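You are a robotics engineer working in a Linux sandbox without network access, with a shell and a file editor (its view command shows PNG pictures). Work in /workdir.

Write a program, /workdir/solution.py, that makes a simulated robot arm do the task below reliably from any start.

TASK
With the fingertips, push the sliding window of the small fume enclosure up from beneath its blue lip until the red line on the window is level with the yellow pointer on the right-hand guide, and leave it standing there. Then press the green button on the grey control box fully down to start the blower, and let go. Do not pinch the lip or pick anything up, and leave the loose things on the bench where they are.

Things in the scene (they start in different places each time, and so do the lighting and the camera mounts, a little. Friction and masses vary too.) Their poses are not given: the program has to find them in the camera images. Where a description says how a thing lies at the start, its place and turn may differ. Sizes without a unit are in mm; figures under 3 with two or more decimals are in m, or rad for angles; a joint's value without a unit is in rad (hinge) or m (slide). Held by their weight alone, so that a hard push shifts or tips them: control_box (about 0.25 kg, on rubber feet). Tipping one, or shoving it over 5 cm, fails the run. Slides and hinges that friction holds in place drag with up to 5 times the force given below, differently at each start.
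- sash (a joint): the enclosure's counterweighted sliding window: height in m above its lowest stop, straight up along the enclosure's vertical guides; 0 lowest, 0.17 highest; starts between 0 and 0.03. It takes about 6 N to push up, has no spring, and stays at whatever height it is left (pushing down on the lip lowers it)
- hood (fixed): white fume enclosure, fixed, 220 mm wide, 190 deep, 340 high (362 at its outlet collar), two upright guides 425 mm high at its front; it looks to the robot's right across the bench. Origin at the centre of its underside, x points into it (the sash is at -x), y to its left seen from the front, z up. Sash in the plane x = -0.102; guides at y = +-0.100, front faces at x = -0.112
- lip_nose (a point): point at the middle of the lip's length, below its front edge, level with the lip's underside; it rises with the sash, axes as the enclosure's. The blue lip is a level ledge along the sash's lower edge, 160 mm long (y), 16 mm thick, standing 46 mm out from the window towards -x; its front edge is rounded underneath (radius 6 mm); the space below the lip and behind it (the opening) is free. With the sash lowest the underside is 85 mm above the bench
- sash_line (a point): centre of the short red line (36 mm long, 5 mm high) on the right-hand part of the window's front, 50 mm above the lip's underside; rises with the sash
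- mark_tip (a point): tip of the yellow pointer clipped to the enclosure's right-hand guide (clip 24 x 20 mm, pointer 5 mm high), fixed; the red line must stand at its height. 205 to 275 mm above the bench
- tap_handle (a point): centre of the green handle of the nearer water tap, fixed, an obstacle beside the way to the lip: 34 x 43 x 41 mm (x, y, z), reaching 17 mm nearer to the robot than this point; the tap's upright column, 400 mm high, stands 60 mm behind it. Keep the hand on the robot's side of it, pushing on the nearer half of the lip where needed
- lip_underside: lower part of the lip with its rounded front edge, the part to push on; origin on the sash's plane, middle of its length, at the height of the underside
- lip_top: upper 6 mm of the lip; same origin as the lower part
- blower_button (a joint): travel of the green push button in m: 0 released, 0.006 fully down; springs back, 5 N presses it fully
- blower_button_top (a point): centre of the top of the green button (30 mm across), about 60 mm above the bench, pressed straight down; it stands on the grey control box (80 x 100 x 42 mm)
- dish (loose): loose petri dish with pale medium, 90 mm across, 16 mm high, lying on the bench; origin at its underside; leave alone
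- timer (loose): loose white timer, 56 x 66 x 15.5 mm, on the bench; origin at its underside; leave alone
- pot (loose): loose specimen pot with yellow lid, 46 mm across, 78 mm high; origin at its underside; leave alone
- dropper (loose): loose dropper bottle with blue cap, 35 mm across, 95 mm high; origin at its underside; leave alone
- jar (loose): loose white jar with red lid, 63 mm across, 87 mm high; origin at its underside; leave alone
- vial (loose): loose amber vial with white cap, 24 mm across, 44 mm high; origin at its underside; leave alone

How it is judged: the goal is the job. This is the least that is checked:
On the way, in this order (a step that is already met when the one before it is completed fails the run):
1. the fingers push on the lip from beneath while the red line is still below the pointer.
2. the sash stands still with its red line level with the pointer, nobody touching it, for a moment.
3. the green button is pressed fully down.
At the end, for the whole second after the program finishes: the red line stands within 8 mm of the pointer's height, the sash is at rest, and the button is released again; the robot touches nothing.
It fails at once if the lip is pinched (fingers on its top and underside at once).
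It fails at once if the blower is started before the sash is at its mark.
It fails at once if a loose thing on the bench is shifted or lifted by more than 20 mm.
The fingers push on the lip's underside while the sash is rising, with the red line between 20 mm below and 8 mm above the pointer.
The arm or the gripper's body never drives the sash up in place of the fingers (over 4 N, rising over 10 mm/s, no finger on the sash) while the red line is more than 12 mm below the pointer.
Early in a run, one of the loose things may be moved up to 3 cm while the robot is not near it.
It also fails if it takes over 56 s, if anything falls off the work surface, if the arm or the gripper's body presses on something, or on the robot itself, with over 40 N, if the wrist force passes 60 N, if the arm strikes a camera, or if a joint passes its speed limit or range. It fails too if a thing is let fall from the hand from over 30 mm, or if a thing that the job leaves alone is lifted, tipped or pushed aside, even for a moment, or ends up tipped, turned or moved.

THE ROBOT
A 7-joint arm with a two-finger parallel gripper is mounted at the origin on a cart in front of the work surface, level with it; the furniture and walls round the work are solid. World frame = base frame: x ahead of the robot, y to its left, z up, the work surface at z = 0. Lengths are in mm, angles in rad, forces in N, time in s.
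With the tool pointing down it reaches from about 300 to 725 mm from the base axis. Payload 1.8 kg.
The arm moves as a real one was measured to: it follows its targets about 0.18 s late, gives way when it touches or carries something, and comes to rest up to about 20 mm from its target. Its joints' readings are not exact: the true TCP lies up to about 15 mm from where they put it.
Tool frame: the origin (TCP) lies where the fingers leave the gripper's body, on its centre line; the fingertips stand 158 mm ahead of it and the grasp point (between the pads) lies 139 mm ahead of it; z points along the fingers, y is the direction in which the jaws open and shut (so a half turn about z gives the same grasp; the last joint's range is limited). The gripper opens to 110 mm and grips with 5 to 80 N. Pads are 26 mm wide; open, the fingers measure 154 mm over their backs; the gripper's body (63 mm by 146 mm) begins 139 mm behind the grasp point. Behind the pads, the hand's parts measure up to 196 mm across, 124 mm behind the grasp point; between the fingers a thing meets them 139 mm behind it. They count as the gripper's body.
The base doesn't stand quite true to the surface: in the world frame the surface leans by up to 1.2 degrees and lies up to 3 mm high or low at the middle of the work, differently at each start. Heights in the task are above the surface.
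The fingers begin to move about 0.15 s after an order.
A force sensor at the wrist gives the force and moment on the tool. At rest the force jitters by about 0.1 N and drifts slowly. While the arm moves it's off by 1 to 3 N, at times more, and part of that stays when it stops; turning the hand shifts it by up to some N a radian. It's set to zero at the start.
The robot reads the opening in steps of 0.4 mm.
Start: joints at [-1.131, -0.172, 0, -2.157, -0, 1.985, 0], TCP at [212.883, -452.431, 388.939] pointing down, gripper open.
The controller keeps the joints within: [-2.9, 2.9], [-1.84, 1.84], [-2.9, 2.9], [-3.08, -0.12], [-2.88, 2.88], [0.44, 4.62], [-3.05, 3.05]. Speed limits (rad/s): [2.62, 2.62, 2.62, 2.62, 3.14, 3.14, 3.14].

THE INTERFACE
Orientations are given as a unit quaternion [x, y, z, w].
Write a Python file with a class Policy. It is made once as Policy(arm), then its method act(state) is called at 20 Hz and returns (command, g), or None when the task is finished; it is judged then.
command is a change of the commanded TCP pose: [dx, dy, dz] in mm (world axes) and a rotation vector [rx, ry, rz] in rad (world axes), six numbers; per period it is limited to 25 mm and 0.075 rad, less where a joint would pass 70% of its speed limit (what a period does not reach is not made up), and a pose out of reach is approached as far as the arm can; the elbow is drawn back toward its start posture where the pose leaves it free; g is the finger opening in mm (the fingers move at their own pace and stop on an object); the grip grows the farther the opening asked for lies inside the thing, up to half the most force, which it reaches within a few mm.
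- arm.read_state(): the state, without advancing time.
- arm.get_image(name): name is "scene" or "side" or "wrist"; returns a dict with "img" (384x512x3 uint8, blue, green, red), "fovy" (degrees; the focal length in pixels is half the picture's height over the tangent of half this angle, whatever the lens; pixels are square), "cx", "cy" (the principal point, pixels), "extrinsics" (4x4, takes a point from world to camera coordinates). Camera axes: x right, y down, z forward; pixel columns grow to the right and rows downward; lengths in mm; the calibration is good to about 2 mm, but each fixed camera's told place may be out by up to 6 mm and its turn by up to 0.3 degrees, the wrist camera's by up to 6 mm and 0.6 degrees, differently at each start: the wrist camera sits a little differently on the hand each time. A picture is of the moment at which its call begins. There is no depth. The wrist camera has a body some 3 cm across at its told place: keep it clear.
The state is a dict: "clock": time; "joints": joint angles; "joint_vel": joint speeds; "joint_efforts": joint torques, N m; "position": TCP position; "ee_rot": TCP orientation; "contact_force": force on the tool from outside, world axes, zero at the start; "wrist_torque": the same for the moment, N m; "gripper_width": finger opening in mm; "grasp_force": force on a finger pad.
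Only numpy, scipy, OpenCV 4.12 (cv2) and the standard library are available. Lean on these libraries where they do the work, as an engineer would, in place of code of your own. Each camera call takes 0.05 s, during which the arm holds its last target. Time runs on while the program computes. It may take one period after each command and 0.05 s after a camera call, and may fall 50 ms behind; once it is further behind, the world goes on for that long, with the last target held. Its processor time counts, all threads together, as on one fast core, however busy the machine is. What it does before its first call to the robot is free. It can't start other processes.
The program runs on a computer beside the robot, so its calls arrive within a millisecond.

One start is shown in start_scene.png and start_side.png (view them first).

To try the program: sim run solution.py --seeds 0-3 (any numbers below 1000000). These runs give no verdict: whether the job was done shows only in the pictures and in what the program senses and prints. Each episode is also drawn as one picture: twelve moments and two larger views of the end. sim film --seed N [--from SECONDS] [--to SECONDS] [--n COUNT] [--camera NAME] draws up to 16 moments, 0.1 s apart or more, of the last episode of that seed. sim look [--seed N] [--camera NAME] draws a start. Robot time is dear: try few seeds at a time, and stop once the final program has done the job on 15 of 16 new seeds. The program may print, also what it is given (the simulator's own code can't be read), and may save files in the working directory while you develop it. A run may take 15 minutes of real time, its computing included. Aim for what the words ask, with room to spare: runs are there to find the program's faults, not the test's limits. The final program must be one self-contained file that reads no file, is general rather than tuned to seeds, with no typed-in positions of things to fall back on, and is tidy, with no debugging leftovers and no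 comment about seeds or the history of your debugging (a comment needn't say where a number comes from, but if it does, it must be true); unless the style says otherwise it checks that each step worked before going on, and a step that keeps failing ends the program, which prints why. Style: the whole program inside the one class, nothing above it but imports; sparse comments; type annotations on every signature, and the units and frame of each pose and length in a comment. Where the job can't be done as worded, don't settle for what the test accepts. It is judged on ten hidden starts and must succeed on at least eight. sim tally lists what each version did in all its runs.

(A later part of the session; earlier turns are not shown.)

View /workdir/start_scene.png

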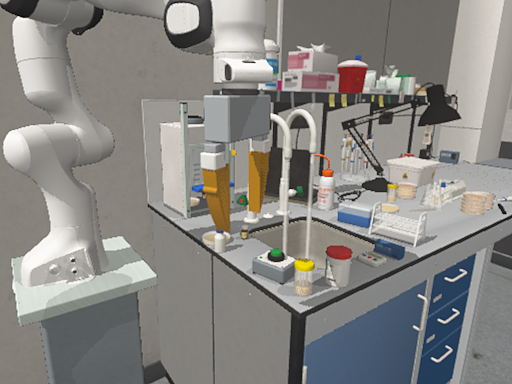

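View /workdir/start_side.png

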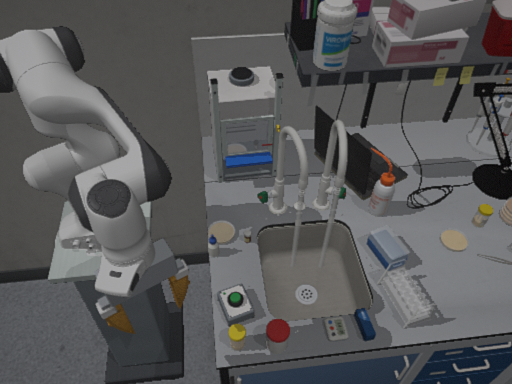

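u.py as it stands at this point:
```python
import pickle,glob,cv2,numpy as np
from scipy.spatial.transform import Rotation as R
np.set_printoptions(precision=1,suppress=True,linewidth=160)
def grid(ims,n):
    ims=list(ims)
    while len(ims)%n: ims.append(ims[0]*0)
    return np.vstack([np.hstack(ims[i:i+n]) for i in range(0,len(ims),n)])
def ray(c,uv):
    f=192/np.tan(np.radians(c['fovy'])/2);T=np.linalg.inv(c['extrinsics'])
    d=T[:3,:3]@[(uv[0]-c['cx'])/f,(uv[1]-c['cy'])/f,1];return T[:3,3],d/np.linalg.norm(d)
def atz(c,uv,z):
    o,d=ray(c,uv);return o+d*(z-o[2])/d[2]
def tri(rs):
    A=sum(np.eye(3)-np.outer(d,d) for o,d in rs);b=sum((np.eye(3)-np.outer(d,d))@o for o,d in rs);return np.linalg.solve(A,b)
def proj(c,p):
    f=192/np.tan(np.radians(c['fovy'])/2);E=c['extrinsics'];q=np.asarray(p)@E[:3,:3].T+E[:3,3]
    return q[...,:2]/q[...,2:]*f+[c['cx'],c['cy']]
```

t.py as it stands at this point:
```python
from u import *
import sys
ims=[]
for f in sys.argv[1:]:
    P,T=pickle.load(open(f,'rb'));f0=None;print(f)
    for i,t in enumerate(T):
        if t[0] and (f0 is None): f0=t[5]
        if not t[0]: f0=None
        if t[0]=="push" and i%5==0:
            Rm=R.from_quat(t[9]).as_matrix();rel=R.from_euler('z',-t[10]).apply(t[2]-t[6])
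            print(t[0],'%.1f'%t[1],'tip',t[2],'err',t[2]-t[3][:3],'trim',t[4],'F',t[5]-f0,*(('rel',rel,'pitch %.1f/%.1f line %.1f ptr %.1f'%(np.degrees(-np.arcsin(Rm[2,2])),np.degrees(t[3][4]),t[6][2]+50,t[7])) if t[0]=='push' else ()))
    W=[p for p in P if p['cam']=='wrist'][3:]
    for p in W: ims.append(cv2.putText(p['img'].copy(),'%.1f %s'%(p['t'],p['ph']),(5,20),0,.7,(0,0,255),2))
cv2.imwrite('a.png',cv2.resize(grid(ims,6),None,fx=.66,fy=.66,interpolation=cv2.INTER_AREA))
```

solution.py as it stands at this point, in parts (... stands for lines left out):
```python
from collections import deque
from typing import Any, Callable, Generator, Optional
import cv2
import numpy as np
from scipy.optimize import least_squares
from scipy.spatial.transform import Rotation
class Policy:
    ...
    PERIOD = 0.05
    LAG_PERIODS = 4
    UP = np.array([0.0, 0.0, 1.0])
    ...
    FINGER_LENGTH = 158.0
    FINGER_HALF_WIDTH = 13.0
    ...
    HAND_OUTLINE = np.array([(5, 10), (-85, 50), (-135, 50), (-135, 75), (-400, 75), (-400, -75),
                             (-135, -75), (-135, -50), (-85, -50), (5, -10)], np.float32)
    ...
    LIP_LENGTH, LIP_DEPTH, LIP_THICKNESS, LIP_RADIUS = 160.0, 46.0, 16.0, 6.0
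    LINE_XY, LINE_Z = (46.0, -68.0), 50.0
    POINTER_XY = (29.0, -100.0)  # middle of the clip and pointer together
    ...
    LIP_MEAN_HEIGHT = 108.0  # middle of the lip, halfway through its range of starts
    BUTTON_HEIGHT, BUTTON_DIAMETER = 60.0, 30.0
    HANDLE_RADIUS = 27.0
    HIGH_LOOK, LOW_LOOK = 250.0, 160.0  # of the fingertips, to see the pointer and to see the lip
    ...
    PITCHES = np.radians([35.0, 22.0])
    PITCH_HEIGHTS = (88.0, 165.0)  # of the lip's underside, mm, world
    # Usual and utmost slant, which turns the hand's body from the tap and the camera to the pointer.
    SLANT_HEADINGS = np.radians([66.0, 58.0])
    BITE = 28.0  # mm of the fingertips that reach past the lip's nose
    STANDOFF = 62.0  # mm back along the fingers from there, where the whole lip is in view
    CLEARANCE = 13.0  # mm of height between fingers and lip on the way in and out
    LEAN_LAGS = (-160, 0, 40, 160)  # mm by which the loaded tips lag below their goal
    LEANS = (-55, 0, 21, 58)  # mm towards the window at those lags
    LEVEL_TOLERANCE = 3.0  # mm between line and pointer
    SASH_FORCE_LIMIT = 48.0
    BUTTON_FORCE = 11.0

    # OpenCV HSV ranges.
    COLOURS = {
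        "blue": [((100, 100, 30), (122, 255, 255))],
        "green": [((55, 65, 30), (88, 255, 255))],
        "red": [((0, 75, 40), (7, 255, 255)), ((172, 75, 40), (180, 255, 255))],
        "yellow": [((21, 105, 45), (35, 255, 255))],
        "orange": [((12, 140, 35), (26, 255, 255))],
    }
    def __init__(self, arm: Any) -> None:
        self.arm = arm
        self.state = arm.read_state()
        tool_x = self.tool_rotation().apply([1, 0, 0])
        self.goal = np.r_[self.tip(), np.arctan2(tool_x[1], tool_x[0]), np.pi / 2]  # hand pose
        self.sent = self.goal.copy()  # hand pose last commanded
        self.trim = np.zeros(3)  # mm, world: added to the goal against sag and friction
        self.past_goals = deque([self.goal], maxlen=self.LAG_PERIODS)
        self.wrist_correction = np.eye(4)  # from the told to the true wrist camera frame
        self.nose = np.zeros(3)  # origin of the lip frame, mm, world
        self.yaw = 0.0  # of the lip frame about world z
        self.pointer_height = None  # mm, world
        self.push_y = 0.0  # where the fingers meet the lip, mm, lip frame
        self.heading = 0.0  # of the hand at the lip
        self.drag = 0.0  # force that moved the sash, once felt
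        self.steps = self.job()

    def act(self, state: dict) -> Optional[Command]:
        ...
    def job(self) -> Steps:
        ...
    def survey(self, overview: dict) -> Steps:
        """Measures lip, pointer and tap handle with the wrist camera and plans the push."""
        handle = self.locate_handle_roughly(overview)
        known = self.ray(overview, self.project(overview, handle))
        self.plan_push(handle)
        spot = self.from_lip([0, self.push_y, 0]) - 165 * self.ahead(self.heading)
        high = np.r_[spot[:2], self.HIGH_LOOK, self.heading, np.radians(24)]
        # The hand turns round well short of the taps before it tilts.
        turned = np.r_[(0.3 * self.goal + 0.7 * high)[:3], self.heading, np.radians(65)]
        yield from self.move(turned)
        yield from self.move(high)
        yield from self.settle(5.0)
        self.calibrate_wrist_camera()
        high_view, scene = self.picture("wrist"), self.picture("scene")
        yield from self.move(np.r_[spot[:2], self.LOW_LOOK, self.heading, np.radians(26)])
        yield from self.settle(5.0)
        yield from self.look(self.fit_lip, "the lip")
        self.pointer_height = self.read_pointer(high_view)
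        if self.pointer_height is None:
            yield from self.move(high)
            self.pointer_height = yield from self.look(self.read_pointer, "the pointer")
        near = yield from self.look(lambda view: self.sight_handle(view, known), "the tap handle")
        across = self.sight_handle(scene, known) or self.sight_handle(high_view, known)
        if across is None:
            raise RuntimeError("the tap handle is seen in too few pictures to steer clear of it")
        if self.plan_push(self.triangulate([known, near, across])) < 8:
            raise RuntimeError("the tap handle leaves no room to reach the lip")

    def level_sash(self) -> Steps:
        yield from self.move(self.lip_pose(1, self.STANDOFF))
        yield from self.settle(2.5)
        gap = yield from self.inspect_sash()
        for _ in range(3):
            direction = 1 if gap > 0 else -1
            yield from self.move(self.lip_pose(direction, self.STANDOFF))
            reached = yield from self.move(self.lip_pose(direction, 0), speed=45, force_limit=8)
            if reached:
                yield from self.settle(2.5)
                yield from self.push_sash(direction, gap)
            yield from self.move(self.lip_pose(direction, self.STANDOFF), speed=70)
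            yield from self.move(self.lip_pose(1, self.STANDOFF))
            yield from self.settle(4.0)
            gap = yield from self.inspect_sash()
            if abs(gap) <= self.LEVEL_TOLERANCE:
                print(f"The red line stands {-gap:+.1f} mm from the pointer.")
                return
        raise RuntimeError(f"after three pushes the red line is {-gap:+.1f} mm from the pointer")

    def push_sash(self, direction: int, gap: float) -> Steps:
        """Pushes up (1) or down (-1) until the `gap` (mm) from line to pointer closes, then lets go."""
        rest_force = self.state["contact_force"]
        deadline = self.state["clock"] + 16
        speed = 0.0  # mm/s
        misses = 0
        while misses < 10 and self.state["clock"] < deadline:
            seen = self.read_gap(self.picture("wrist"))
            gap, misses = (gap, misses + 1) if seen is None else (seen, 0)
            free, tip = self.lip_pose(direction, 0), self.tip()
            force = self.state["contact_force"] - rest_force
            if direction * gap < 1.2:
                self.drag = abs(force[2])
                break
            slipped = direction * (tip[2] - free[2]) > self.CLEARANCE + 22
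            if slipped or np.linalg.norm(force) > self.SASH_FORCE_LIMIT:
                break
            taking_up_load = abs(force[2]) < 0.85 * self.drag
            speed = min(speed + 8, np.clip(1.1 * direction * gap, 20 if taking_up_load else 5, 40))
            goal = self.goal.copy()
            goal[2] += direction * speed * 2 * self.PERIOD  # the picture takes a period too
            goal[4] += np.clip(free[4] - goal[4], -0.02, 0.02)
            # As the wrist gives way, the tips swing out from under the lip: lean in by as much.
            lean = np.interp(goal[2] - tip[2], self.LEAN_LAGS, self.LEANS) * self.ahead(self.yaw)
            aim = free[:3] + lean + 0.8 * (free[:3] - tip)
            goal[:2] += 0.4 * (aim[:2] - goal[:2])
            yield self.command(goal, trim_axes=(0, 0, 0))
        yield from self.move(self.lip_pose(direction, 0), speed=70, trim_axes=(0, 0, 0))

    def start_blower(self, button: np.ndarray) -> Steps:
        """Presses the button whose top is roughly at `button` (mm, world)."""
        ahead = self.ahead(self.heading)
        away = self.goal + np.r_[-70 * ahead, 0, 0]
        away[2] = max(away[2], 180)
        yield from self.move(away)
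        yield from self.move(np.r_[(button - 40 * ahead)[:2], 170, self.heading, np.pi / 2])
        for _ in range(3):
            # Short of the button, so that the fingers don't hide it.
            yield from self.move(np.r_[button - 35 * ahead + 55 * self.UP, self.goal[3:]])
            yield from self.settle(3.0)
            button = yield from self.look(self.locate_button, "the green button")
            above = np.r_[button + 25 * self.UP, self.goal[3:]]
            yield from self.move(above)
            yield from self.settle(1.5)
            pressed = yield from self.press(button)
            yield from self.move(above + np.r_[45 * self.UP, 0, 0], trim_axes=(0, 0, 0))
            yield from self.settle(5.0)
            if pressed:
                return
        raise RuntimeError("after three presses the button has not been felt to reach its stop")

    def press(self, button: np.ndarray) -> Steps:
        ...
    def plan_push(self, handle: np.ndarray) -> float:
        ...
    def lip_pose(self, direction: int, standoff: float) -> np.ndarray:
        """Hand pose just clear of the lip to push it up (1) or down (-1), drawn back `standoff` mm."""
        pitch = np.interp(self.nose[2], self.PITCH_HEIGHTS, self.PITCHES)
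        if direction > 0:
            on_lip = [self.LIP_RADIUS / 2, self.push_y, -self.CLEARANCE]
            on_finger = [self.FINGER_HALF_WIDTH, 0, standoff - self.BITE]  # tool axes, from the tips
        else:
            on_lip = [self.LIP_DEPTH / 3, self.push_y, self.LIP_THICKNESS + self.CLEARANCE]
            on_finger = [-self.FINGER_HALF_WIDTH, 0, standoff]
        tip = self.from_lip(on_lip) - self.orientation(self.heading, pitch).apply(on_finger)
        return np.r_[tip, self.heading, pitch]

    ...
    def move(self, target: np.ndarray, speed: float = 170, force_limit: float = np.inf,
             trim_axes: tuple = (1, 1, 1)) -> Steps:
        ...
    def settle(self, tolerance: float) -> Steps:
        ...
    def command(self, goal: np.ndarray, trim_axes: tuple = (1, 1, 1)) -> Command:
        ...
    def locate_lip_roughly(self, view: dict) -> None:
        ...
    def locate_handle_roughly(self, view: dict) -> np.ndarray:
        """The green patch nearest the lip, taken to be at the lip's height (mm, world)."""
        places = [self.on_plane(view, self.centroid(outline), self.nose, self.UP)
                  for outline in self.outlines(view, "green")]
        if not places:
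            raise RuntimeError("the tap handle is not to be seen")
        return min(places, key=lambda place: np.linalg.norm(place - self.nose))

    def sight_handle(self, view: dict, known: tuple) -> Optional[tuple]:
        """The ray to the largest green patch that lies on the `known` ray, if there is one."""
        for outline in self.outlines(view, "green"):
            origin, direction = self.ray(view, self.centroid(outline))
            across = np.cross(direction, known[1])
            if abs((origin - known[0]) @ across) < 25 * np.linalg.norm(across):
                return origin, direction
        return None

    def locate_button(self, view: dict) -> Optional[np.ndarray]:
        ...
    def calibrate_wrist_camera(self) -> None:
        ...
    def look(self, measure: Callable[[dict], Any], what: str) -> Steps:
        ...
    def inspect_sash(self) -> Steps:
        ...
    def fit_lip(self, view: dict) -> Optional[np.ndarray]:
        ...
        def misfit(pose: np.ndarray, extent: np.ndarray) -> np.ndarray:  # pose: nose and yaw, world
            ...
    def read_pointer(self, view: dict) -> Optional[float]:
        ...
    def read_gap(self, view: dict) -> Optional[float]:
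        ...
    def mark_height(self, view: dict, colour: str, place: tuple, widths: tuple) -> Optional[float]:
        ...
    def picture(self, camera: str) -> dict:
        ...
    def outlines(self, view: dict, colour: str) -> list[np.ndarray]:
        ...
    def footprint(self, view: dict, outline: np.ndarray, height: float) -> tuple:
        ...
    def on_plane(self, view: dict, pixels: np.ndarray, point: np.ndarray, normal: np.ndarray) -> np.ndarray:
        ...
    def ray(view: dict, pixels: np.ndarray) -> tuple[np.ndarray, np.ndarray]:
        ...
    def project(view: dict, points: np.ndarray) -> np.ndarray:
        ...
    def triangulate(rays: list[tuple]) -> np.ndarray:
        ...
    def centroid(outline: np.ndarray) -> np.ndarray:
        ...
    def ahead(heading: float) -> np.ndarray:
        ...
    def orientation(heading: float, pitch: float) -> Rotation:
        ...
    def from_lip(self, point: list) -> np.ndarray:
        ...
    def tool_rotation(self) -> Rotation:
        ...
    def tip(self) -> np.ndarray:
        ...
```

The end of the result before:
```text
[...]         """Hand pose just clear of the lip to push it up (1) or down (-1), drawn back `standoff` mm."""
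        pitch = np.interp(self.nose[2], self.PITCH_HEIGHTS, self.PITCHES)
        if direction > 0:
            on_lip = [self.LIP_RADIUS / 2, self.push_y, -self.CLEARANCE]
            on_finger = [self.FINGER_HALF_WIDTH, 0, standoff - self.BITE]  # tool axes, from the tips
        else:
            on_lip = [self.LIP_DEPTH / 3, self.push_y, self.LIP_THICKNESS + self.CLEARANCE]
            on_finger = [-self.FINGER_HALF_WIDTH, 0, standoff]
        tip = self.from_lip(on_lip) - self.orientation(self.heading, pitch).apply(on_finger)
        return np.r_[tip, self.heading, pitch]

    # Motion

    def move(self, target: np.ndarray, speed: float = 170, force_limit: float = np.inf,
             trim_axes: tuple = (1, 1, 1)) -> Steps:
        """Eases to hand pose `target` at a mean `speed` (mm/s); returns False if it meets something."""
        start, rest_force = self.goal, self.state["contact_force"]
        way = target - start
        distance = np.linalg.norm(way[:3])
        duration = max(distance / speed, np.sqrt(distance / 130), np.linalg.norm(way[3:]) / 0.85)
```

```bash
cd /workdir; python3 - <<'E'
s=open('solution.py').read()
def rep(a,b):
    global s
    assert s.count(a)==1,a
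    s=s.replace(a,b)
rep('''        # The hand turns round well''','''        scenes = [self.picture("scene")]
        # The hand turns round well''')
rep('''        high_view, scene = self.picture("wrist"), self.picture("scene")
''','''        high_view = self.picture("wrist")
        scenes.append(self.picture("scene"))
''')
rep('''        near = yield from self.look(lambda view: self.sight_handle(view, known), "the tap handle")
        across = self.sight_handle(scene, known) or self.sight_handle(high_view, known)
''','''        near = yield from self.look(lambda view: self.sight_handle([view], known), "the tap handle")
        across = self.sight_handle(scenes, known) or self.sight_handle([high_view], known)
''')
rep('''def sight_handle(self, view: dict, known''','''def sight_handle(self, views: list[dict], known''')
rep('''"""The ray to the largest green patch that lies on the `known` ray, if there is one."""
        for outline in self.outlines(view, "green"):
''','''"""The ray to the largest green patch in `views` that lies on the `known` ray (mm, world)."""
        patches = [(view, outline) for view in views for outline in self.outlines(view, "green")]
        for view, outline in sorted(patches, key=lambda patch: -cv2.contourArea(patch[1])):
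''')
rep('''            on_lip = [self.LIP_RADIUS / 2, self.push_y, -self.CLEARANCE]
''','''            deeper = 8 * np.sin(self.yaw - self.heading)  # mm; slanting fingers reach less far in
            on_lip = [self.LIP_RADIUS / 2 + deeper, self.push_y, -self.CLEARANCE]  # mm, lip frame
''')
rep("# tool axes, from the tips","# mm from the tips, tool axes")
open('solution.py','w').write(s)
E
cat > h.py <<'E'
from u import *
from solution import Policy
s=Policy.__new__(Policy)
def pr(p):
    p['hsv']=cv2.cvtColor(p['img'],cv2.COLOR_BGR2HSV);p['focal']=192/np.tan(np.radians(p['fovy'])/2);return p
S=[(d['side'],d['scene']) for d in (pickle.load(open(f,'rb')) for f in sorted(glob.glob('d/p*')))]
for f in sorted(glob.glob('d/r*')):
    P,T=pickle.load(open(f,'rb'));S.append((P[0],[p for p in P if p['cam']=='scene'][0]))
for a,b in S:
    s.nose=np.zeros(3);s.locate_lip_roughly(pr(a));k=s.ray(a,s.project(a,s.locate_handle_roughly(a)));r=s.sight_handle([pr(b)],k)
    print(r and s.triangulate([k,r]))
    for o in s.outlines(b,'green'):
        oo,d=s.ray(b,s.centroid(o));c=np.cross(d,k[1]);print('     ',cv2.contourArea(o),s.centroid(o),round(abs((oo-k[0])@c)/np.linalg.norm(c)),s.triangulate([k,(oo,d)]))
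E
python3 h.py
```

```text
[535.8  15.3  91.3]
      73.5 [246.4 204.7] 6 [535.8  15.3  91.3]
      72.0 [278.  254.5] 181 [589.   28.  -50.3]
      58.5 [304.8 194.5] 138 [ 556.4 -163.3  202.6]
[530.   10.9 102.5]
      70.0 [295.5 249.6] 219 [581.2 -31.2   2.5]
      67.0 [251.2 202.9] 1 [530.   10.9 102.5]
      52.0 [308.5 192. ] 145 [ 545.9 -172.6  210.2]
[535.9  28.5  89.5]
      76.5 [279.8 252.1] 194 [591.7  34.3 -48.1]
      65.0 [247.3 202. ] 6 [535.9  28.5  89.5]
      57.0 [304.6 192.6] 139 [ 553.9 -157.2  200.6]
[533.7  21.5  84.8]
      80.0 [286.4 261.8] 202 [595.1  23.1 -57.2]
      70.5 [252.5 207.4] 9 [533.7  21.5  84.8]
      56.5 [310.3 199.3] 135 [ 546.6 -162.6  198.7]
[532.2  20.7  91.7]
      77.0 [246.7 212.1] 2 [532.2  20.7  91.7]
      62.0 [271.  251.9] 149 [575.7  38.8 -22.3]
      55.5 [304.4 201.4] 140 [ 548.9 -164.   201. ]
[530.   20.   93.5]
      69.5 [245.5 201.2] 6 [530.   20.   93.5]
      67.5 [280.7 252.5] 198 [583.   15.  -41.1]
      50.0 [303.7 190.7] 136 [ 547.2 -163.2  211.9]
[542.9  33.   80. ]
      70.5 [248.2 207.6] 4 [542.9  33.   80. ]
      58.5 [265.6 245.4] 119 [588.2  81.1 -54.3]
      49.5 [305.  195.4] 137 [ 557.  -151.3  197.3]
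[526.6   9.3  91.4]
      80.5 [283.4 262.8] 228 [573.7 -32.1 -22.5]
      68.0 [242.7 207.9] 0 [526.6   9.3  91.4]
      56.5 [300.5 198.3] 136 [ 539.6 -178.3  214.2]
      32.0 [242.9  59.8] 171 [ 410.6 -295.   514.5]
[527.5   8.7  99.8]
      71.0 [245.7 212.4] 6 [527.5   8.7  99.8]
      60.5 [294.  261.4] 224 [577.  -51.4   9.6]
      46.5 [303.4 201.9] 135 [ 546.1 -170.2  209.4]
```

```bash
cd /workdir; sim run solution.py --seeds 1000-1003 | grep -v drawn; sim run solution.py --seeds 1004-1007 | grep -v drawn
```

```text
seed 1000: ran (52.75 s)
  peaks (forces smoothed over 0.04 s; joint_speed as a share of its limit): {'wrist_N': 18.78, 'joint_speed': 0.34}
  printed:
    The red line stands +0.0 mm from the pointer.
    The button gave 6.2 mm and stopped at 12 N.
    Done: the sash is at its mark and the button has been pressed and released.
seed 1001: ran (32.65 s)
  peaks (forces smoothed over 0.04 s; joint_speed as a share of its limit): {'wrist_N': 17.35, 'joint_speed': 0.35}
  printed:
    The red line stands +0.3 mm from the pointer.
    The button gave 7.3 mm and stopped at 12 N.
    Done: the sash is at its mark and the button has been pressed and released.
seed 1002: ran (31.7 s)
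  peaks (forces smoothed over 0.04 s; joint_speed as a share of its limit): {'wrist_N': 15.99, 'joint_speed': 0.36}
  printed:
    The red line stands +0.2 mm from the pointer.
    The button gave 6.5 mm and stopped at 12 N.
    Done: the sash is at its mark and the button has been pressed and released.
seed 1003: ran (31.85 s)
  peaks (forces smoothed over 0.04 s; joint_speed as a share of its limit): {'wrist_N': 12.95, 'joint_speed': 0.35}
  printed:
    The red line stands +0.8 mm from the pointer.
    The button gave 6.6 mm and stopped at 12 N.
    Done: the sash is at its mark and the button has been pressed and released.
4 run
seed 1004: ran (30.9 s)
  peaks (forces smoothed over 0.04 s; joint_speed as a share of its limit): {'wrist_N': 15.7, 'joint_speed': 0.38}
  printed:
    The red line stands +0.7 mm from the pointer.
    The button gave 7.1 mm and stopped at 12 N.
    Done: the sash is at its mark and the button has been pressed and released.
seed 1005: ran (31.25 s)
  peaks (forces smoothed over 0.04 s; joint_speed as a share of its limit): {'wrist_N': 16.23, 'joint_speed': 0.36}
  printed:
    The red line stands +0.5 mm from the pointer.
    The button gave 7.0 mm and stopped at 12 N.
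    Done: the sash is at its mark and the button has been pressed and released.
seed 1006: ran (31.1 s)
  peaks (forces smoothed over 0.04 s; joint_speed as a share of its limit): {'wrist_N': 12.09, 'joint_speed': 0.35}
  printed:
    The red line stands +0.3 mm from the pointer.
    The button gave 7.5 mm and stopped at 12 N.
    Done: the sash is at its mark and the button has been pressed and released.
seed 1007: ran (31.25 s)
  peaks (forces smoothed over 0.04 s; joint_speed as a share of its limit): {'wrist_N': 13.02, 'joint_speed': 0.37}
  printed:
    The red line stands +0.5 mm from the pointer.
    The button gave 6.1 mm and stopped at 12 N.
    Done: the sash is at its mark and the button has been pressed and released.
4 run
```

```bash
cd /workdir; rm -f d/r*; cat solution.py dbg_tail.py > dbg.py; sim run dbg.py --seeds 1000; python3 t.py d/r* | cut -c1-190
```

View /workdir/a.png

```text
seed 1000: ran (53.1 s)
  peaks (forces smoothed over 0.04 s; joint_speed as a share of its limit): {'wrist_N': 18.78, 'joint_speed': 0.34}
  printed:
    plan handle [526.6   8.5 100. ] push_y 48.400000000000006 head 70 room 35 nose [486.3 156.5 100. ]
    plan handle [525.5  12.   92.7] push_y 48.400000000000006 head 70 room 30 nose [489.  154.7  91.8]
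    8.6 inspect [492.2 153.9  95.7] yaw 85.6 ptr 217.3 gap 71.6
    20.1 inspect [490.5 155.8 174.6] yaw 86.0 ptr 219.5 gap -5.1
    28.6 inspect [490.5 156.2 166.2] yaw 85.7 ptr 219.5 gap 3.3
    39.5 inspect [490.3 155.9 169.7] yaw 85.7 ptr 219.7 gap -0.0
    The red line stands +0.0 mm from the pointer.
    The button gave 6.8 mm and stopped at 12 N.
    press True [ 432.8 -267.    60. ] [ 434.9 -268.7   60.4] [-2.2  2.3 11.9]
    Done: the sash is at its mark and the button has been pressed and released.
    d/r516_109.pkl q7min -2.65 q4min -2.75 cal [-0.3 -0.7  0. ]
seed 1000 drawn, picture: /workdir/pics/film_36_1000.png
1 run
d/r516_109.pkl
push 11.7 tip [451.4 178.7  54.1] err [ 2.   0.5 -3. ] trim [ 5.7 -1.7  0.5] F [0. 0. 0.] rel [ 21.7  42.6 -42.2] pitch 33.3/33.6 line 146.3 ptr 217.3
push 12.2 tip [452.7 178.5  56.2] err [  4.1  -5.2 -16.1] trim [ 5.7 -1.7  0.5] F [ 0.1 -0.4 -0.2] rel [ 21.5  41.2 -40.1] pitch 33.2/33.6 line 146.3 ptr 217.3
push 12.7 tip [456.2 177.6  66.3] err [ 10.4 -11.5 -26.1] trim [ 5.7 -1.7  0.5] F [ 0.9 -1.3 -5.1] rel [ 20.9  37.7 -30.5] pitch 33.8/33.5 line 146.7 ptr 217.3
push 13.2 tip [454.1 174.6  71. ] err [  6.5 -24.2 -41.4] trim [ 5.7 -1.7  0.5] F [  1.8  -2.5 -12.8] rel [ 17.8  39.6 -26.3] pitch 35.6/33.4 line 147.3 ptr 217.3
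push 13.7 tip [454.1 174.4  78.2] err [  5.5 -31.2 -54.1] trim [ 5.7 -1.7  0.5] F [  0.5  -5.7 -14.6] rel [ 17.6  39.6 -26.7] pitch 37.0/32.1 line 154.9 ptr 217.3
push 14.2 tip [454.3 174.6  90.2] err [  5.1 -35.1 -62.1] trim [ 5.7 -1.7  0.5] F [ -0.4  -6.4 -14.6] rel [ 17.8  39.3 -26.7] pitch 36.8/30.1 line 166.9 ptr 217.3
push 14.7 tip [454.4 175.5 105.6] err [  4.5 -37.2 -66.6] trim [ 5.7 -1.7  0.5] F [ -1.2  -8.  -14.4] rel [ 18.7  39.3 -26.6] pitch 35.4/27.5 line 182.2 ptr 217.3
push 15.2 tip [454.4 177.  121.7] err [  3.8 -36.4 -64.4] trim [ 5.7 -1.7  0.5] F [ -2.5  -8.8 -14.4] rel [ 20.2  39.4 -26.1] pitch 32.9/24.9 line 197.8 ptr 217.3
push 15.7 tip [454.3 178.1 131.7] err [  3.2 -35.5 -64.6] trim [ 5.7 -1.7  0.5] F [ -3.4  -9.  -14.6] rel [ 21.3  39.6 -25.7] pitch 30.8/23.3 line 207.4 ptr 223.6
push 16.1 tip [454.3 178.8 139.6] err [  2.9 -34.7 -63.1] trim [ 5.7 -1.7  0.5] F [ -3.8  -9.5 -14.7] rel [ 22.   39.7 -25.4] pitch 29.5/22.0 line 214.9 ptr 223.5
push 16.6 tip [454.3 179.2 143.7] err [  2.8 -33.8 -62.2] trim [ 5.7 -1.7  0.5] F [ -3.9  -9.3 -14.5] rel [ 22.4  39.7 -25.2] pitch 28.8/22.0 line 218.9 ptr 223.4
push 17.1 tip [454.4 179.2 146.3] err [  2.9 -33.6 -62. ] trim [ 5.7 -1.7  0.5] F [ -4.1  -9.1 -14.8] rel [ 22.4  39.6 -25.2] pitch 28.8/22.0 line 221.5 ptr 223.6
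push 17.6 tip [454.7 179.3 150.6] err [  3.3 -30.9 -52.2] trim [ 5.7 -1.7  0.5] F [ -3.5  -9.2 -14.4] rel [ 22.5  39.3 -24.6] pitch 28.4/22.0 line 225.2 ptr 223.4
push 17.8 tip [454.4 179.  150.4] err [  2.9 -22.8 -33.2] trim [ 5.7 -1.7  0.5] F [  0.2  -5.8 -13.4] rel [ 22.2  39.6 -24.8] pitch 28.3/22.0 line 225.2 ptr 223.4
push 18.1 tip [453.  178.9 150.9] err [  1.5 -12.8  -9.5] trim [ 5.7 -1.7  0.5] F [ 1.5 -4.2 -5.4] rel [ 21.9  41.  -24.2] pitch 27.0/22.0 line 225.2 ptr 223.4
push 18.3 tip [451.1 181.7 149.4] err [-0.4 -2.3  6.3] trim [ 5.7 -1.7  0.5] F [-0.3 -0.3 -0.2] rel [ 24.7  43.1 -25.7] pitch 24.5/22.0 line 225.2 ptr 223.4
push 22.9 tip [442.9 179.8 215.2] err [-2.6  1.   0.4] trim [ 8.3  0.5 -0.6] F [0. 0. 0.] rel [20.6 49.1 41.1] pitch 22.0/22.0 line 224.1 ptr 219.6
push 23.4 tip [444.6 179.4 211.6] err [-0.5  2.5  6.4] trim [ 8.3  0.5 -0.6] F [-0.1 -0.6 -0.3] rel [20.3 47.4 37.5] pitch 22.1/22.0 line 224.1 ptr 219.6
push 23.9 tip [444.3 178.4 201.4] err [-1.   1.   6.2] trim [ 8.3  0.5 -0.6] F [ 0.2 -0.5 -0.5] rel [19.3 47.7 27. ] pitch 22.1/22.0 line 224.4 ptr 219.7
push 24.4 tip [446.2 179.  199.2] err [ 2.2  3.8 14. ] trim [ 8.3  0.5 -0.6] F [-3.3 -1.   5.6] rel [20.1 45.8 25.2] pitch 21.7/22.0 line 224.0 ptr 219.2
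push 24.9 tip [446.3 179.  198.8] err [ 2.9  6.9 23.6] trim [ 8.3  0.5 -0.6] F [-3.9 -1.2  8.9] rel [20.  45.7 25. ] pitch 20.9/22.0 line 223.8 ptr 219.1
push 25.4 tip [446.1 178.8 192.7] err [ 2.7  7.7 20.9] trim [ 8.3  0.5 -0.6] F [-3.5 -0.5  9.7] rel [19.8 45.8 23.2] pitch 20.5/22.0 line 219.5 ptr 219.1
push 25.6 tip [446.5 178.7 190.9] err [ 2.3  3.4 -1.4] trim [ 8.3  0.5 -0.6] F [-4.  -0.1  7.5] rel [19.8 45.5 21.3] pitch 20.5/22.0 line 219.5 ptr 219.1
push 25.9 tip [449.5 178.2 193.4] err [  4.6  -0.8 -16.5] trim [ 8.3  0.5 -0.6] F [-0.6 -0.7 -1.6] rel [19.4 42.4 23.9] pitch 20.7/22.0 line 219.5 ptr 219.1
push 30.9 tip [451.1 185.9 129.7] err [ 1.7 -1.6 -9.3] trim [ 8.7  0.7 -4.2] F [-0.3 -0.1 -0.3] rel [ 26.7  41.5 -37.4] pitch 21.6/22.0 line 217.1 ptr 220.2
push 31.4 tip [452.4 188.7 133.5] err [  3.7  -0.9 -15.6] trim [ 8.7  0.7 -4.2] F [ 0.3 -0.3  0.1] rel [ 29.6  40.4 -33.6] pitch 21.6/22.0 line 217.1 ptr 220.2
push 31.9 tip [456.1 188.  140.8] err [ 10.   -2.7 -18.3] trim [ 8.7  0.7 -4.2] F [-0.  -0.  -2.7] rel [ 29.1  36.6 -26.3] pitch 21.7/22.0 line 217.2 ptr 220.4
push 32.4 tip [456.2 186.9 141.1] err [ 10.4  -9.2 -27.9] trim [ 8.7  0.7 -4.2] F [ 0.5 -0.6 -6.2] rel [ 28.   36.5 -26.3] pitch 22.6/22.0 line 217.4 ptr 220.7
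push 32.9 tip [456.3 186.4 141. ] err [ 10.3 -13.9 -33.6] trim [ 8.7  0.7 -4.2] F [ 0.9 -2.3 -9.7] rel [ 27.6  36.4 -26.8] pitch 23.8/22.0 line 217.8 ptr 221.1
push 33.4 tip [456.3 186.2 140.8] err [ 10.3 -15.9 -36.2] trim [ 8.7  0.7 -4.2] F [ 0.8 -3.4 -9.8] rel [ 27.4  36.3 -27. ] pitch 24.3/22.0 line 217.8 ptr 221.2
push 33.9 tip [456.4 186.1 140.8] err [ 10.3 -17.5 -38.8] trim [ 8.7  0.7 -4.2] F [  0.5  -4.4 -10.4] rel [ 27.3  36.2 -27.2] pitch 24.6/22.0 line 217.9 ptr 221.4
push 34.4 tip [456.4 186.  140.7] err [ 10.3 -18.9 -41.4] trim [ 8.7  0.7 -4.2] F [  0.   -4.9 -11. ] rel [ 27.1  36.2 -27.3] pitch 25.0/22.0 line 218.0 ptr 221.4
push 34.9 tip [456.5 185.8 140.7] err [ 10.3 -20.  -43.9] trim [ 8.7  0.7 -4.2] F [  0.1  -5.4 -11.7] rel [ 27.   36.1 -27.5] pitch 25.3/22.0 line 218.1 ptr 221.5
push 35.4 tip [456.5 185.7 140.6] err [ 10.3 -21.  -46.4] trim [ 8.7  0.7 -4.2] F [  0.3  -5.6 -12.8] rel [ 26.9  36.1 -27.6] pitch 25.6/22.0 line 218.2 ptr 221.6
push 35.9 tip [456.5 185.5 140.6] err [ 10.3 -22.1 -48.9] trim [ 8.7  0.7 -4.2] F [  0.2  -5.7 -13.6] rel [ 26.7  36.  -27.7] pitch 25.8/22.0 line 218.3 ptr 221.7
push 36.4 tip [456.5 185.4 140.7] err [ 10.2 -23.  -51.4] trim [ 8.7  0.7 -4.2] F [  0.4  -5.7 -14.2] rel [ 26.6  36.  -27.8] pitch 26.1/22.0 line 218.5 ptr 221.8
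push 36.9 tip [456.5 185.4 142.5] err [ 10.2 -23.4 -52.1] trim [ 8.7  0.7 -4.2] F [  0.5  -6.3 -14.5] rel [ 26.6  36.  -27.8] pitch 26.2/22.0 line 220.3 ptr 221.8
push 37.2 tip [456.5 185.4 143.8] err [  9.6 -19.4 -40.6] trim [ 8.7  0.7 -4.2] F [  0.9  -5.9 -14.4] rel [ 26.6  36.1 -27. ] pitch 26.2/22.0 line 220.8 ptr 221.8
push 37.5 tip [456.2 184.8 143.1] err [  8.  -11.  -19.5] trim [ 8.7  0.7 -4.2] F [ 2.7 -1.7 -7.8] rel [ 26.   36.3 -27.7] pitch 26.2/22.0 line 220.8 ptr 221.8
push 37.7 tip [453.5 185.3 142.6] err [ 4.1 -2.2  0.6] trim [ 8.7  0.7 -4.2] F [ 0.6 -0.9 -0.9] rel [ 26.3  39.  -28.2] pitch 25.0/22.0 line 220.8 ptr 221.8
```

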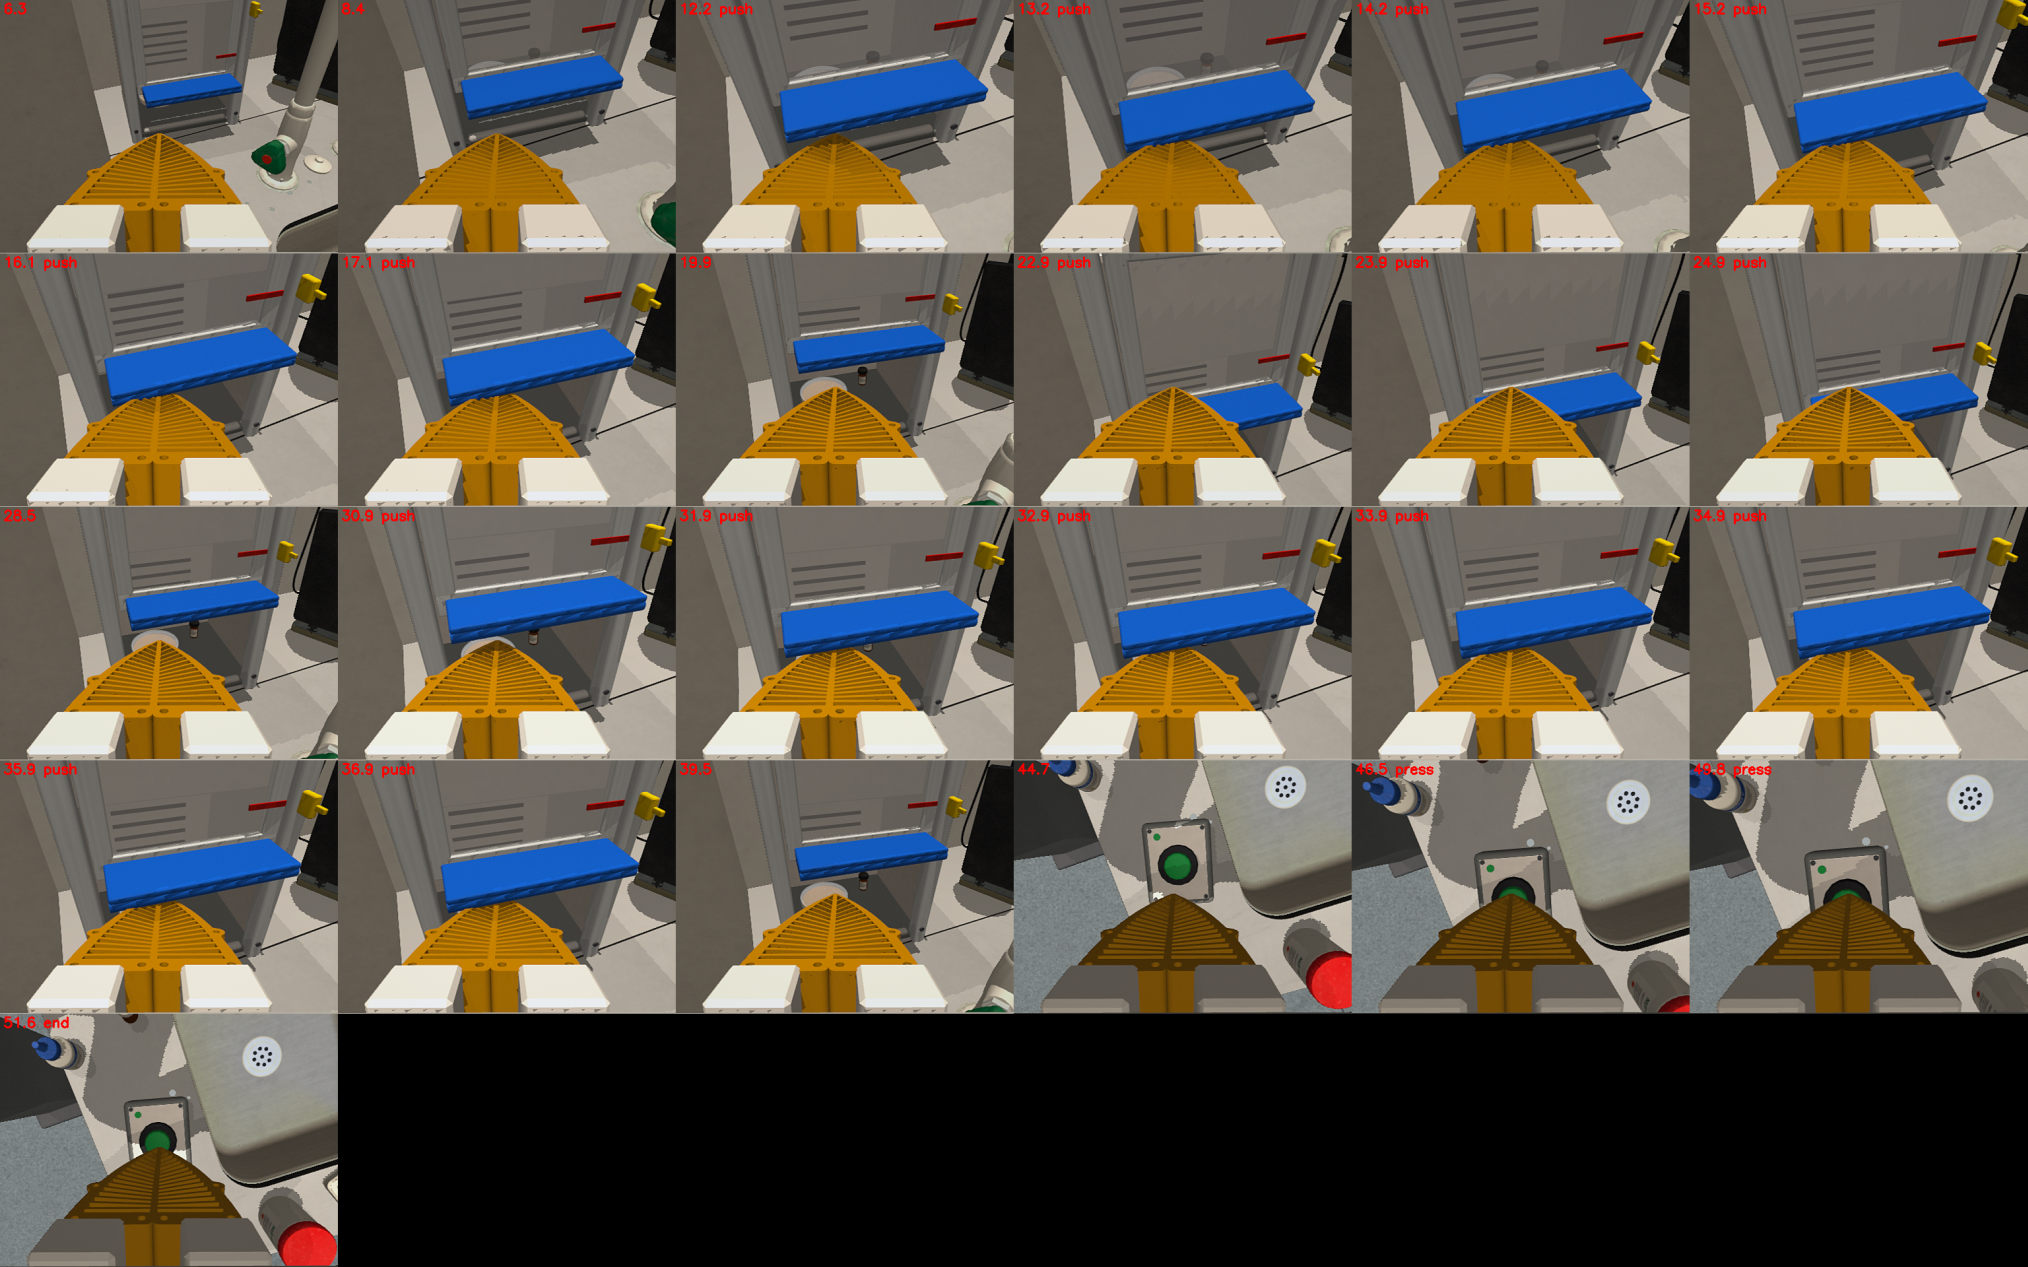

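```bash
cd /workdir; cat > t2.py <<'E'
from u import *
P,T=pickle.load(open(glob.glob('d/r*')[0],'rb'))
for t in T:
    if 16.6<t[1]<19.0 or 24.8<t[1]<25.9: print('%.2f'%t[1],t[0],'tip',t[2],'goal',t[3][:3],'F',t[5],'line %.1f ptr %.1f'%(t[6][2]+50,t[7]),np.round(t[8]*1000))
E
python3 t2.py
```

```text
16.65 push tip [454.3 179.2 143.7] goal [451.5 213.  205.8] F [-10.7 -10.9 -15.1] line 218.9 ptr 223.4 [ -123.  -135.   -51. -2724.  1445.  2102. -2491.]
16.75 push tip [454.3 179.2 144.3] goal [451.5 213.  206.3] F [-10.7 -10.8 -15.2] line 219.5 ptr 223.5 [ -122.  -136.   -53. -2724.  1444.  2102. -2491.]
16.85 push tip [454.3 179.2 144.8] goal [451.5 212.9 206.8] F [-10.6 -10.7 -15. ] line 220.0 ptr 223.5 [ -121.  -138.   -54. -2724.  1443.  2102. -2491.]
16.95 push tip [454.3 179.2 145.4] goal [451.5 212.9 207.3] F [-10.8 -10.8 -15.2] line 220.5 ptr 223.5 [ -119.  -139.   -56. -2724.  1442.  2102. -2491.]
17.05 push tip [454.3 179.2 145.9] goal [451.5 212.9 207.8] F [-11.  -10.6 -15.3] line 221.0 ptr 223.5 [ -118.  -141.   -57. -2724.  1442.  2102. -2491.]
17.15 push tip [454.4 179.2 146.3] goal [451.4 212.8 208.3] F [-10.8 -10.6 -15.4] line 221.5 ptr 223.6 [ -117.  -142.   -58. -2724.  1441.  2101. -2491.]
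17.25 push tip [454.4 179.2 146.8] goal [451.4 212.8 208.8] F [-10.6 -10.7 -15.5] line 221.9 ptr 223.5 [ -116.  -143.   -60. -2724.  1440.  2101. -2491.]
17.35 push tip [454.5 179.5 148.3] goal [451.4 212.7 208.4] F [ -9.  -12.9 -12.4] line 225.2 ptr 223.4 [ -114.  -145.   -63. -2724.  1439.  2098. -2491.]
17.45 push tip [454.7 179.3 150.2] goal [451.4 212.1 207.2] F [-10.9 -11.1 -14.4] line 225.2 ptr 223.4 [ -114.  -148.   -66. -2725.  1438.  2095. -2491.]
17.50 push tip [454.7 179.3 150.5] goal [451.4 211.3 205.3] F [-10.7 -11.  -14.9] line 225.2 ptr 223.4 [ -114.  -149.   -66. -2725.  1438.  2095. -2491.]
17.55 push tip [454.7 179.3 150.6] goal [451.4 210.2 202.8] F [-10.3 -10.7 -14.9] line 225.2 ptr 223.4 [ -113.  -150.   -66. -2725.  1438.  2095. -2491.]
17.60 push tip [454.7 179.3 150.6] goal [451.5 208.9 199.7] F [-10.  -10.2 -14.9] line 225.2 ptr 223.4 [ -113.  -150.   -67. -2725.  1438.  2095. -2491.]
17.65 push tip [454.6 179.2 150.5] goal [451.5 207.3 196.2] F [ -9.2  -9.5 -14.8] line 225.2 ptr 223.4 [ -112.  -150.   -68. -2725.  1438.  2095. -2491.]
17.70 push tip [454.6 179.1 150.5] goal [451.5 205.6 192.3] F [ -8.4  -8.8 -14.7] line 225.2 ptr 223.4 [ -110.  -150.   -70. -2726.  1438.  2095. -2491.]
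17.75 push tip [454.5 179.1 150.5] goal [451.5 203.7 188. ] F [ -7.4  -8.1 -14.6] line 225.2 ptr 223.4 [ -109.  -150.   -72. -2726.  1438.  2095. -2491.]
17.80 push tip [454.4 179.  150.4] goal [451.5 201.8 183.6] F [ -6.6  -7.3 -14. ] line 225.2 ptr 223.4 [ -107.  -149.   -74. -2726.  1438.  2094. -2491.]
17.85 push tip [454.2 179.  150.2] goal [451.5 199.7 178.9] F [ -4.8  -6.2 -12.6] line 225.2 ptr 223.4 [ -106.  -148.   -76. -2726.  1438.  2092. -2491.]
17.90 push tip [453.8 179.4 150.8] goal [451.5 197.7 174.2] F [-5.9 -4.  -6.2] line 225.2 ptr 223.4 [ -106.  -146.   -80. -2726.  1438.  2086. -2491.]
17.95 push tip [453.7 179.4 151.5] goal [451.5 195.6 169.5] F [-4.7 -4.6 -9.7] line 225.2 ptr 223.4 [ -106.  -143.   -84. -2725.  1439.  2080. -2493.]
18.00 push tip [453.3 179.5 151.5] goal [451.5 193.6 164.9] F [-3.8 -4.5 -9.1] line 225.2 ptr 223.4 [ -106.  -139.   -88. -2725.  1440.  2073. -2499.]
18.05 push tip [453.  178.9 150.9] goal [451.5 191.6 160.4] F [-5.2 -5.7 -6. ] line 225.2 ptr 223.4 [ -106.  -133.   -94. -2725.  1442.  2066. -2507.]
18.10 push tip [452.9 178.8 151. ] goal [451.5 189.8 156.2] F [-4.4 -4.2 -5.8] line 225.2 ptr 223.4 [ -106.  -126.  -100. -2724.  1444.  2056. -2517.]
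18.15 push tip [452.7 179.2 150.9] goal [451.5 188.1 152.3] F [-5.6 -4.7 -3.3] line 225.2 ptr 223.4 [ -106.  -118.  -106. -2722.  1447.  2045. -2528.]
18.20 push tip [452.4 179.7 150.7] goal [451.5 186.5 148.7] F [-6.4 -3.9 -1.9] line 225.2 ptr 223.4 [ -106.  -109.  -111. -2719.  1449.  2034. -2538.]
18.25 push tip [451.9 180.5 150.2] goal [451.5 185.2 145.7] F [-6.5 -2.9 -1.5] line 225.2 ptr 223.4 [ -106.   -99.  -115. -2717.  1451.  2023. -2548.]
18.30 push tip [451.1 181.7 149.4] goal [451.5 184.1 143.1] F [-7.  -1.8 -0.7] line 225.2 ptr 223.4 [ -106.   -89.  -118. -2715.  1452.  2013. -2558.]
18.35 push tip [450.3 183.  148.1] goal [451.6 183.2 141.2] F [-6.9 -1.2 -1.1] line 225.2 ptr 223.4 [ -106.   -79.  -120. -2712.  1454.  2004. -2568.]
18.40 push tip [449.7 183.6 146. ] goal [451.6 182.7 140. ] F [-6.7 -1.1 -1.1] line 225.2 ptr 223.4 [ -107.   -68.  -120. -2710.  1456.  1999. -2577.]
18.45 push tip [449.3 183.7 143.4] goal [451.6 182.5 139.6] F [-6.7 -1.5 -1.9] line 225.2 ptr 223.4 [ -109.   -58.  -120. -2707.  1457.  1995. -2585.]
18.50  tip [449.  183.3 140.6] goal [451.4 182.  139.8] F [-6.7 -1.3 -1.5] line 225.2 ptr 223.4 [ -111.   -47.  -120. -2704.  1458.  1993. -2593.]
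18.55  tip [448.9 182.6 138.1] goal [450.9 180.7 140.4] F [-6.9 -1.2 -1.8] line 225.2 ptr 223.4 [ -113.   -38.  -120. -2702.  1458.  1990. -2599.]
18.60  tip [448.9 181.8 135.9] goal [450.1 178.5 141.3] F [-7.2 -1.4 -1.6] line 225.2 ptr 223.4 [ -116.   -30.  -120. -2699.  1459.  1989. -2605.]
18.65  tip [449.1 181.1 134.3] goal [449.1 175.7 142.5] F [-7.  -1.5 -2. ] line 225.2 ptr 223.4 [ -118.   -23.  -120. -2697.  1459.  1987. -2608.]
18.70  tip [449.6 180.3 133.5] goal [447.8 172.3 144. ] F [-6.9 -1.9 -2.1] line 225.2 ptr 223.4 [ -120.   -19.  -120. -2694.  1459.  1985. -2610.]
18.75  tip [450.3 179.3 133.5] goal [446.4 168.5 145.6] F [-6.9 -1.8 -1.9] line 225.2 ptr 223.4 [ -123.   -16.  -120. -2693.  1459.  1983. -2610.]
18.80  tip [451.3 178.  134.3] goal [444.9 164.4 147.4] F [-7.3 -1.7 -1.1] line 225.2 ptr 223.4 [ -127.   -16.  -120. -2691.  1459.  1980. -2610.]
18.85  tip [452.3 176.4 135.5] goal [443.3 160.  149.3] F [-7.  -1.8 -0.6] line 225.2 ptr 223.4 [ -132.   -16.  -121. -2690.  1458.  1977. -2610.]
18.90  tip [452.7 174.2 136.6] goal [441.7 155.5 151.2] F [-6.7 -1.4 -1.2] line 225.2 ptr 223.4 [ -139.   -16.  -121. -2688.  1452.  1972. -2610.]
18.95  tip [452.5 171.2 137.5] goal [440.  151.  153.2] F [-6.7 -1.4 -1.4] line 225.2 ptr 223.4 [ -146.   -16.  -124. -2686.  1443.  1966. -2610.]
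24.85 push tip [446.3 179.  198.8] goal [443.3 172.  175.2] F [-10.5  -2.7   8. ] line 223.8 ptr 219.1 [ -149.  -184.  -134. -2721.  1387.  1921. -2482.]
24.95 push tip [446.2 178.9 198.6] goal [443.3 171.4 173.2] F [-10.5  -2.4   8.2] line 223.6 ptr 219.1 [ -149.  -180.  -136. -2721.  1389.  1918. -2487.]
25.05 push tip [446.2 178.9 197.7] goal [443.3 170.9 171.2] F [-10.2  -2.1   8.5] line 222.7 ptr 219.1 [ -149.  -176.  -137. -2721.  1391.  1916. -2493.]
25.15 push tip [446.1 178.9 196.3] goal [443.3 170.6 169.2] F [-9.9 -2.   8.5] line 221.3 ptr 219.0 [ -149.  -172.  -138. -2721.  1393.  1916. -2498.]
25.25 push tip [446.1 178.8 194.6] goal [443.3 170.7 169.9] F [-10.1  -2.2   8.7] line 219.5 ptr 219.1 [ -149.  -166.  -138. -2721.  1396.  1915. -2504.]
25.35 push tip [446.1 178.8 192.7] goal [443.4 171.1 171.8] F [-10.   -1.9   8.8] line 219.5 ptr 219.1 [ -149.  -160.  -138. -2720.  1397.  1915. -2510.]
25.40 push tip [446.1 178.8 191.8] goal [443.5 171.7 174.8] F [-9.8 -1.8  8.6] line 219.5 ptr 219.1 [ -149.  -157.  -139. -2719.  1398.  1914. -2513.]
25.45 push tip [446.1 178.8 191. ] goal [443.7 172.5 178.5] F [-9.7 -1.7  8.2] line 219.5 ptr 219.1 [ -149.  -154.  -139. -2719.  1399.  1914. -2514.]
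25.50 push tip [446.2 178.8 190.6] goal [443.8 173.4 182.9] F [-10.   -2.1   8.1] line 219.5 ptr 219.1 [ -149.  -152.  -139. -2718.  1399.  1914. -2514.]
25.55 push tip [446.3 178.8 190.7] goal [444.  174.3 187.5] F [-11.   -2.    7.5] line 219.5 ptr 219.1 [ -149.  -152.  -139. -2718.  1399.  1914. -2514.]
25.60 push tip [446.5 178.7 190.9] goal [444.2 175.3 192.3] F [-10.5  -1.5   6.6] line 219.5 ptr 219.1 [ -149.  -152.  -139. -2717.  1399.  1914. -2514.]
25.65 push tip [446.7 178.7 191.1] goal [444.4 176.3 196.9] F [-9.6 -1.   4.7] line 219.5 ptr 219.1 [ -149.  -152.  -138. -2717.  1399.  1914. -2514.]
25.70 push tip [447.1 178.7 191.5] goal [444.6 177.2 201.2] F [-8.6 -1.5  2.5] line 219.5 ptr 219.1 [ -149.  -152.  -138. -2716.  1399.  1914. -2514.]
25.75 push tip [447.7 178.7 192.2] goal [444.7 177.9 205. ] F [-7.4 -1.7  0. ] line 219.5 ptr 219.1 [ -149.  -153.  -138. -2715.  1399.  1914. -2514.]
25.80 push tip [448.5 178.5 192.7] goal [444.8 178.5 208. ] F [-6.8 -2.1 -1.7] line 219.5 ptr 219.1 [ -149.  -154.  -137. -2713.  1399.  1915. -2514.]
25.85 push tip [449.5 178.2 193.4] goal [444.9 178.9 209.9] F [-7.2 -2.1 -2.5] line 219.5 ptr 219.1 [ -149.  -156.  -135. -2712.  1399.  1918. -2510.]
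```

```bash
cd /workdir; python3 - <<'E'
s=open('solution.py').read()
def rep(a,b):
    global s
    assert s.count(a)==1,a
    s=s.replace(a,b)
rep("    LEVEL_TOLERANCE = 3.0  # mm between line and pointer","    LEVEL_TOLERANCES = (3.0, 4.5, 6.0)  # mm between line and pointer after each push, as time runs short")
rep('''        for _ in range(3):
            direction =''','''        for tolerance in self.LEVEL_TOLERANCES:
            direction =''')
rep("<= self.LEVEL_TOLERANCE:","<= tolerance:")
rep("self.drag = 0.0  # force that moved the sash, once felt","self.drag = {1: 3.0, -1: 3.0}  # force that moves the sash up and down: a low guess until felt")
rep("self.drag = abs(force[2])","self.drag[direction] = abs(force[2])")
rep("0.85 * self.drag","0.85 * self.drag[direction]")
open('solution.py','w').write(s)
E
sim run solution.py --seeds 1000; sim run solution.py --seeds 2000-2003
```

```text
seed 1000: ran (44.1 s)
  peaks (forces smoothed over 0.04 s; joint_speed as a share of its limit): {'wrist_N': 18.78, 'joint_speed': 0.34}
  printed:
    The red line stands +0.6 mm from the pointer.
    The button gave 6.8 mm and stopped at 12 N.
    Done: the sash is at its mark and the button has been pressed and released.
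seed 1000 drawn, picture: /workdir/pics/film_37_1000.png
1 run
seed 2000: ran (31.95 s)
  peaks (forces smoothed over 0.04 s; joint_speed as a share of its limit): {'wrist_N': 15.86, 'joint_speed': 0.35}
  printed:
    The red line stands +0.4 mm from the pointer.
    The button gave 6.7 mm and stopped at 12 N.
    Done: the sash is at its mark and the button has been pressed and released.
seed 2001: ran (33.05 s)
  peaks (forces smoothed over 0.04 s; joint_speed as a share of its limit): {'wrist_N': 16.24, 'joint_speed': 0.36}
  printed:
    The red line stands +0.5 mm from the pointer.
    The button gave 7.4 mm and stopped at 12 N.
    Done: the sash is at its mark and the button has been pressed and released.
seed 2002: ran (31.45 s)
  peaks (forces smoothed over 0.04 s; joint_speed as a share of its limit): {'wrist_N': 15.75, 'joint_speed': 0.34}
  printed:
    The red line stands +0.6 mm from the pointer.
    The button gave 5.9 mm and stopped at 12 N.
    Done: the sash is at its mark and the button has been pressed and released.
seed 2003: ran (42.15 s)
  peaks (forces smoothed over 0.04 s; joint_speed as a share of its limit): {'wrist_N': 15.71, 'joint_speed': 0.36}
  printed:
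    The red line stands +0.1 mm from the pointer.
    The button gave 7.3 mm and stopped at 12 N.
    Done: the sash is at its mark and the button has been pressed and released.
seed 2000 drawn, picture: /workdir/pics/film_41_2000.png
seed 2001 drawn, picture: /workdir/pics/film_41_2001.png
seed 2002 drawn, picture: /workdir/pics/film_41_2002.png
seed 2003 drawn, picture: /workdir/pics/film_41_2003.png
4 run
```

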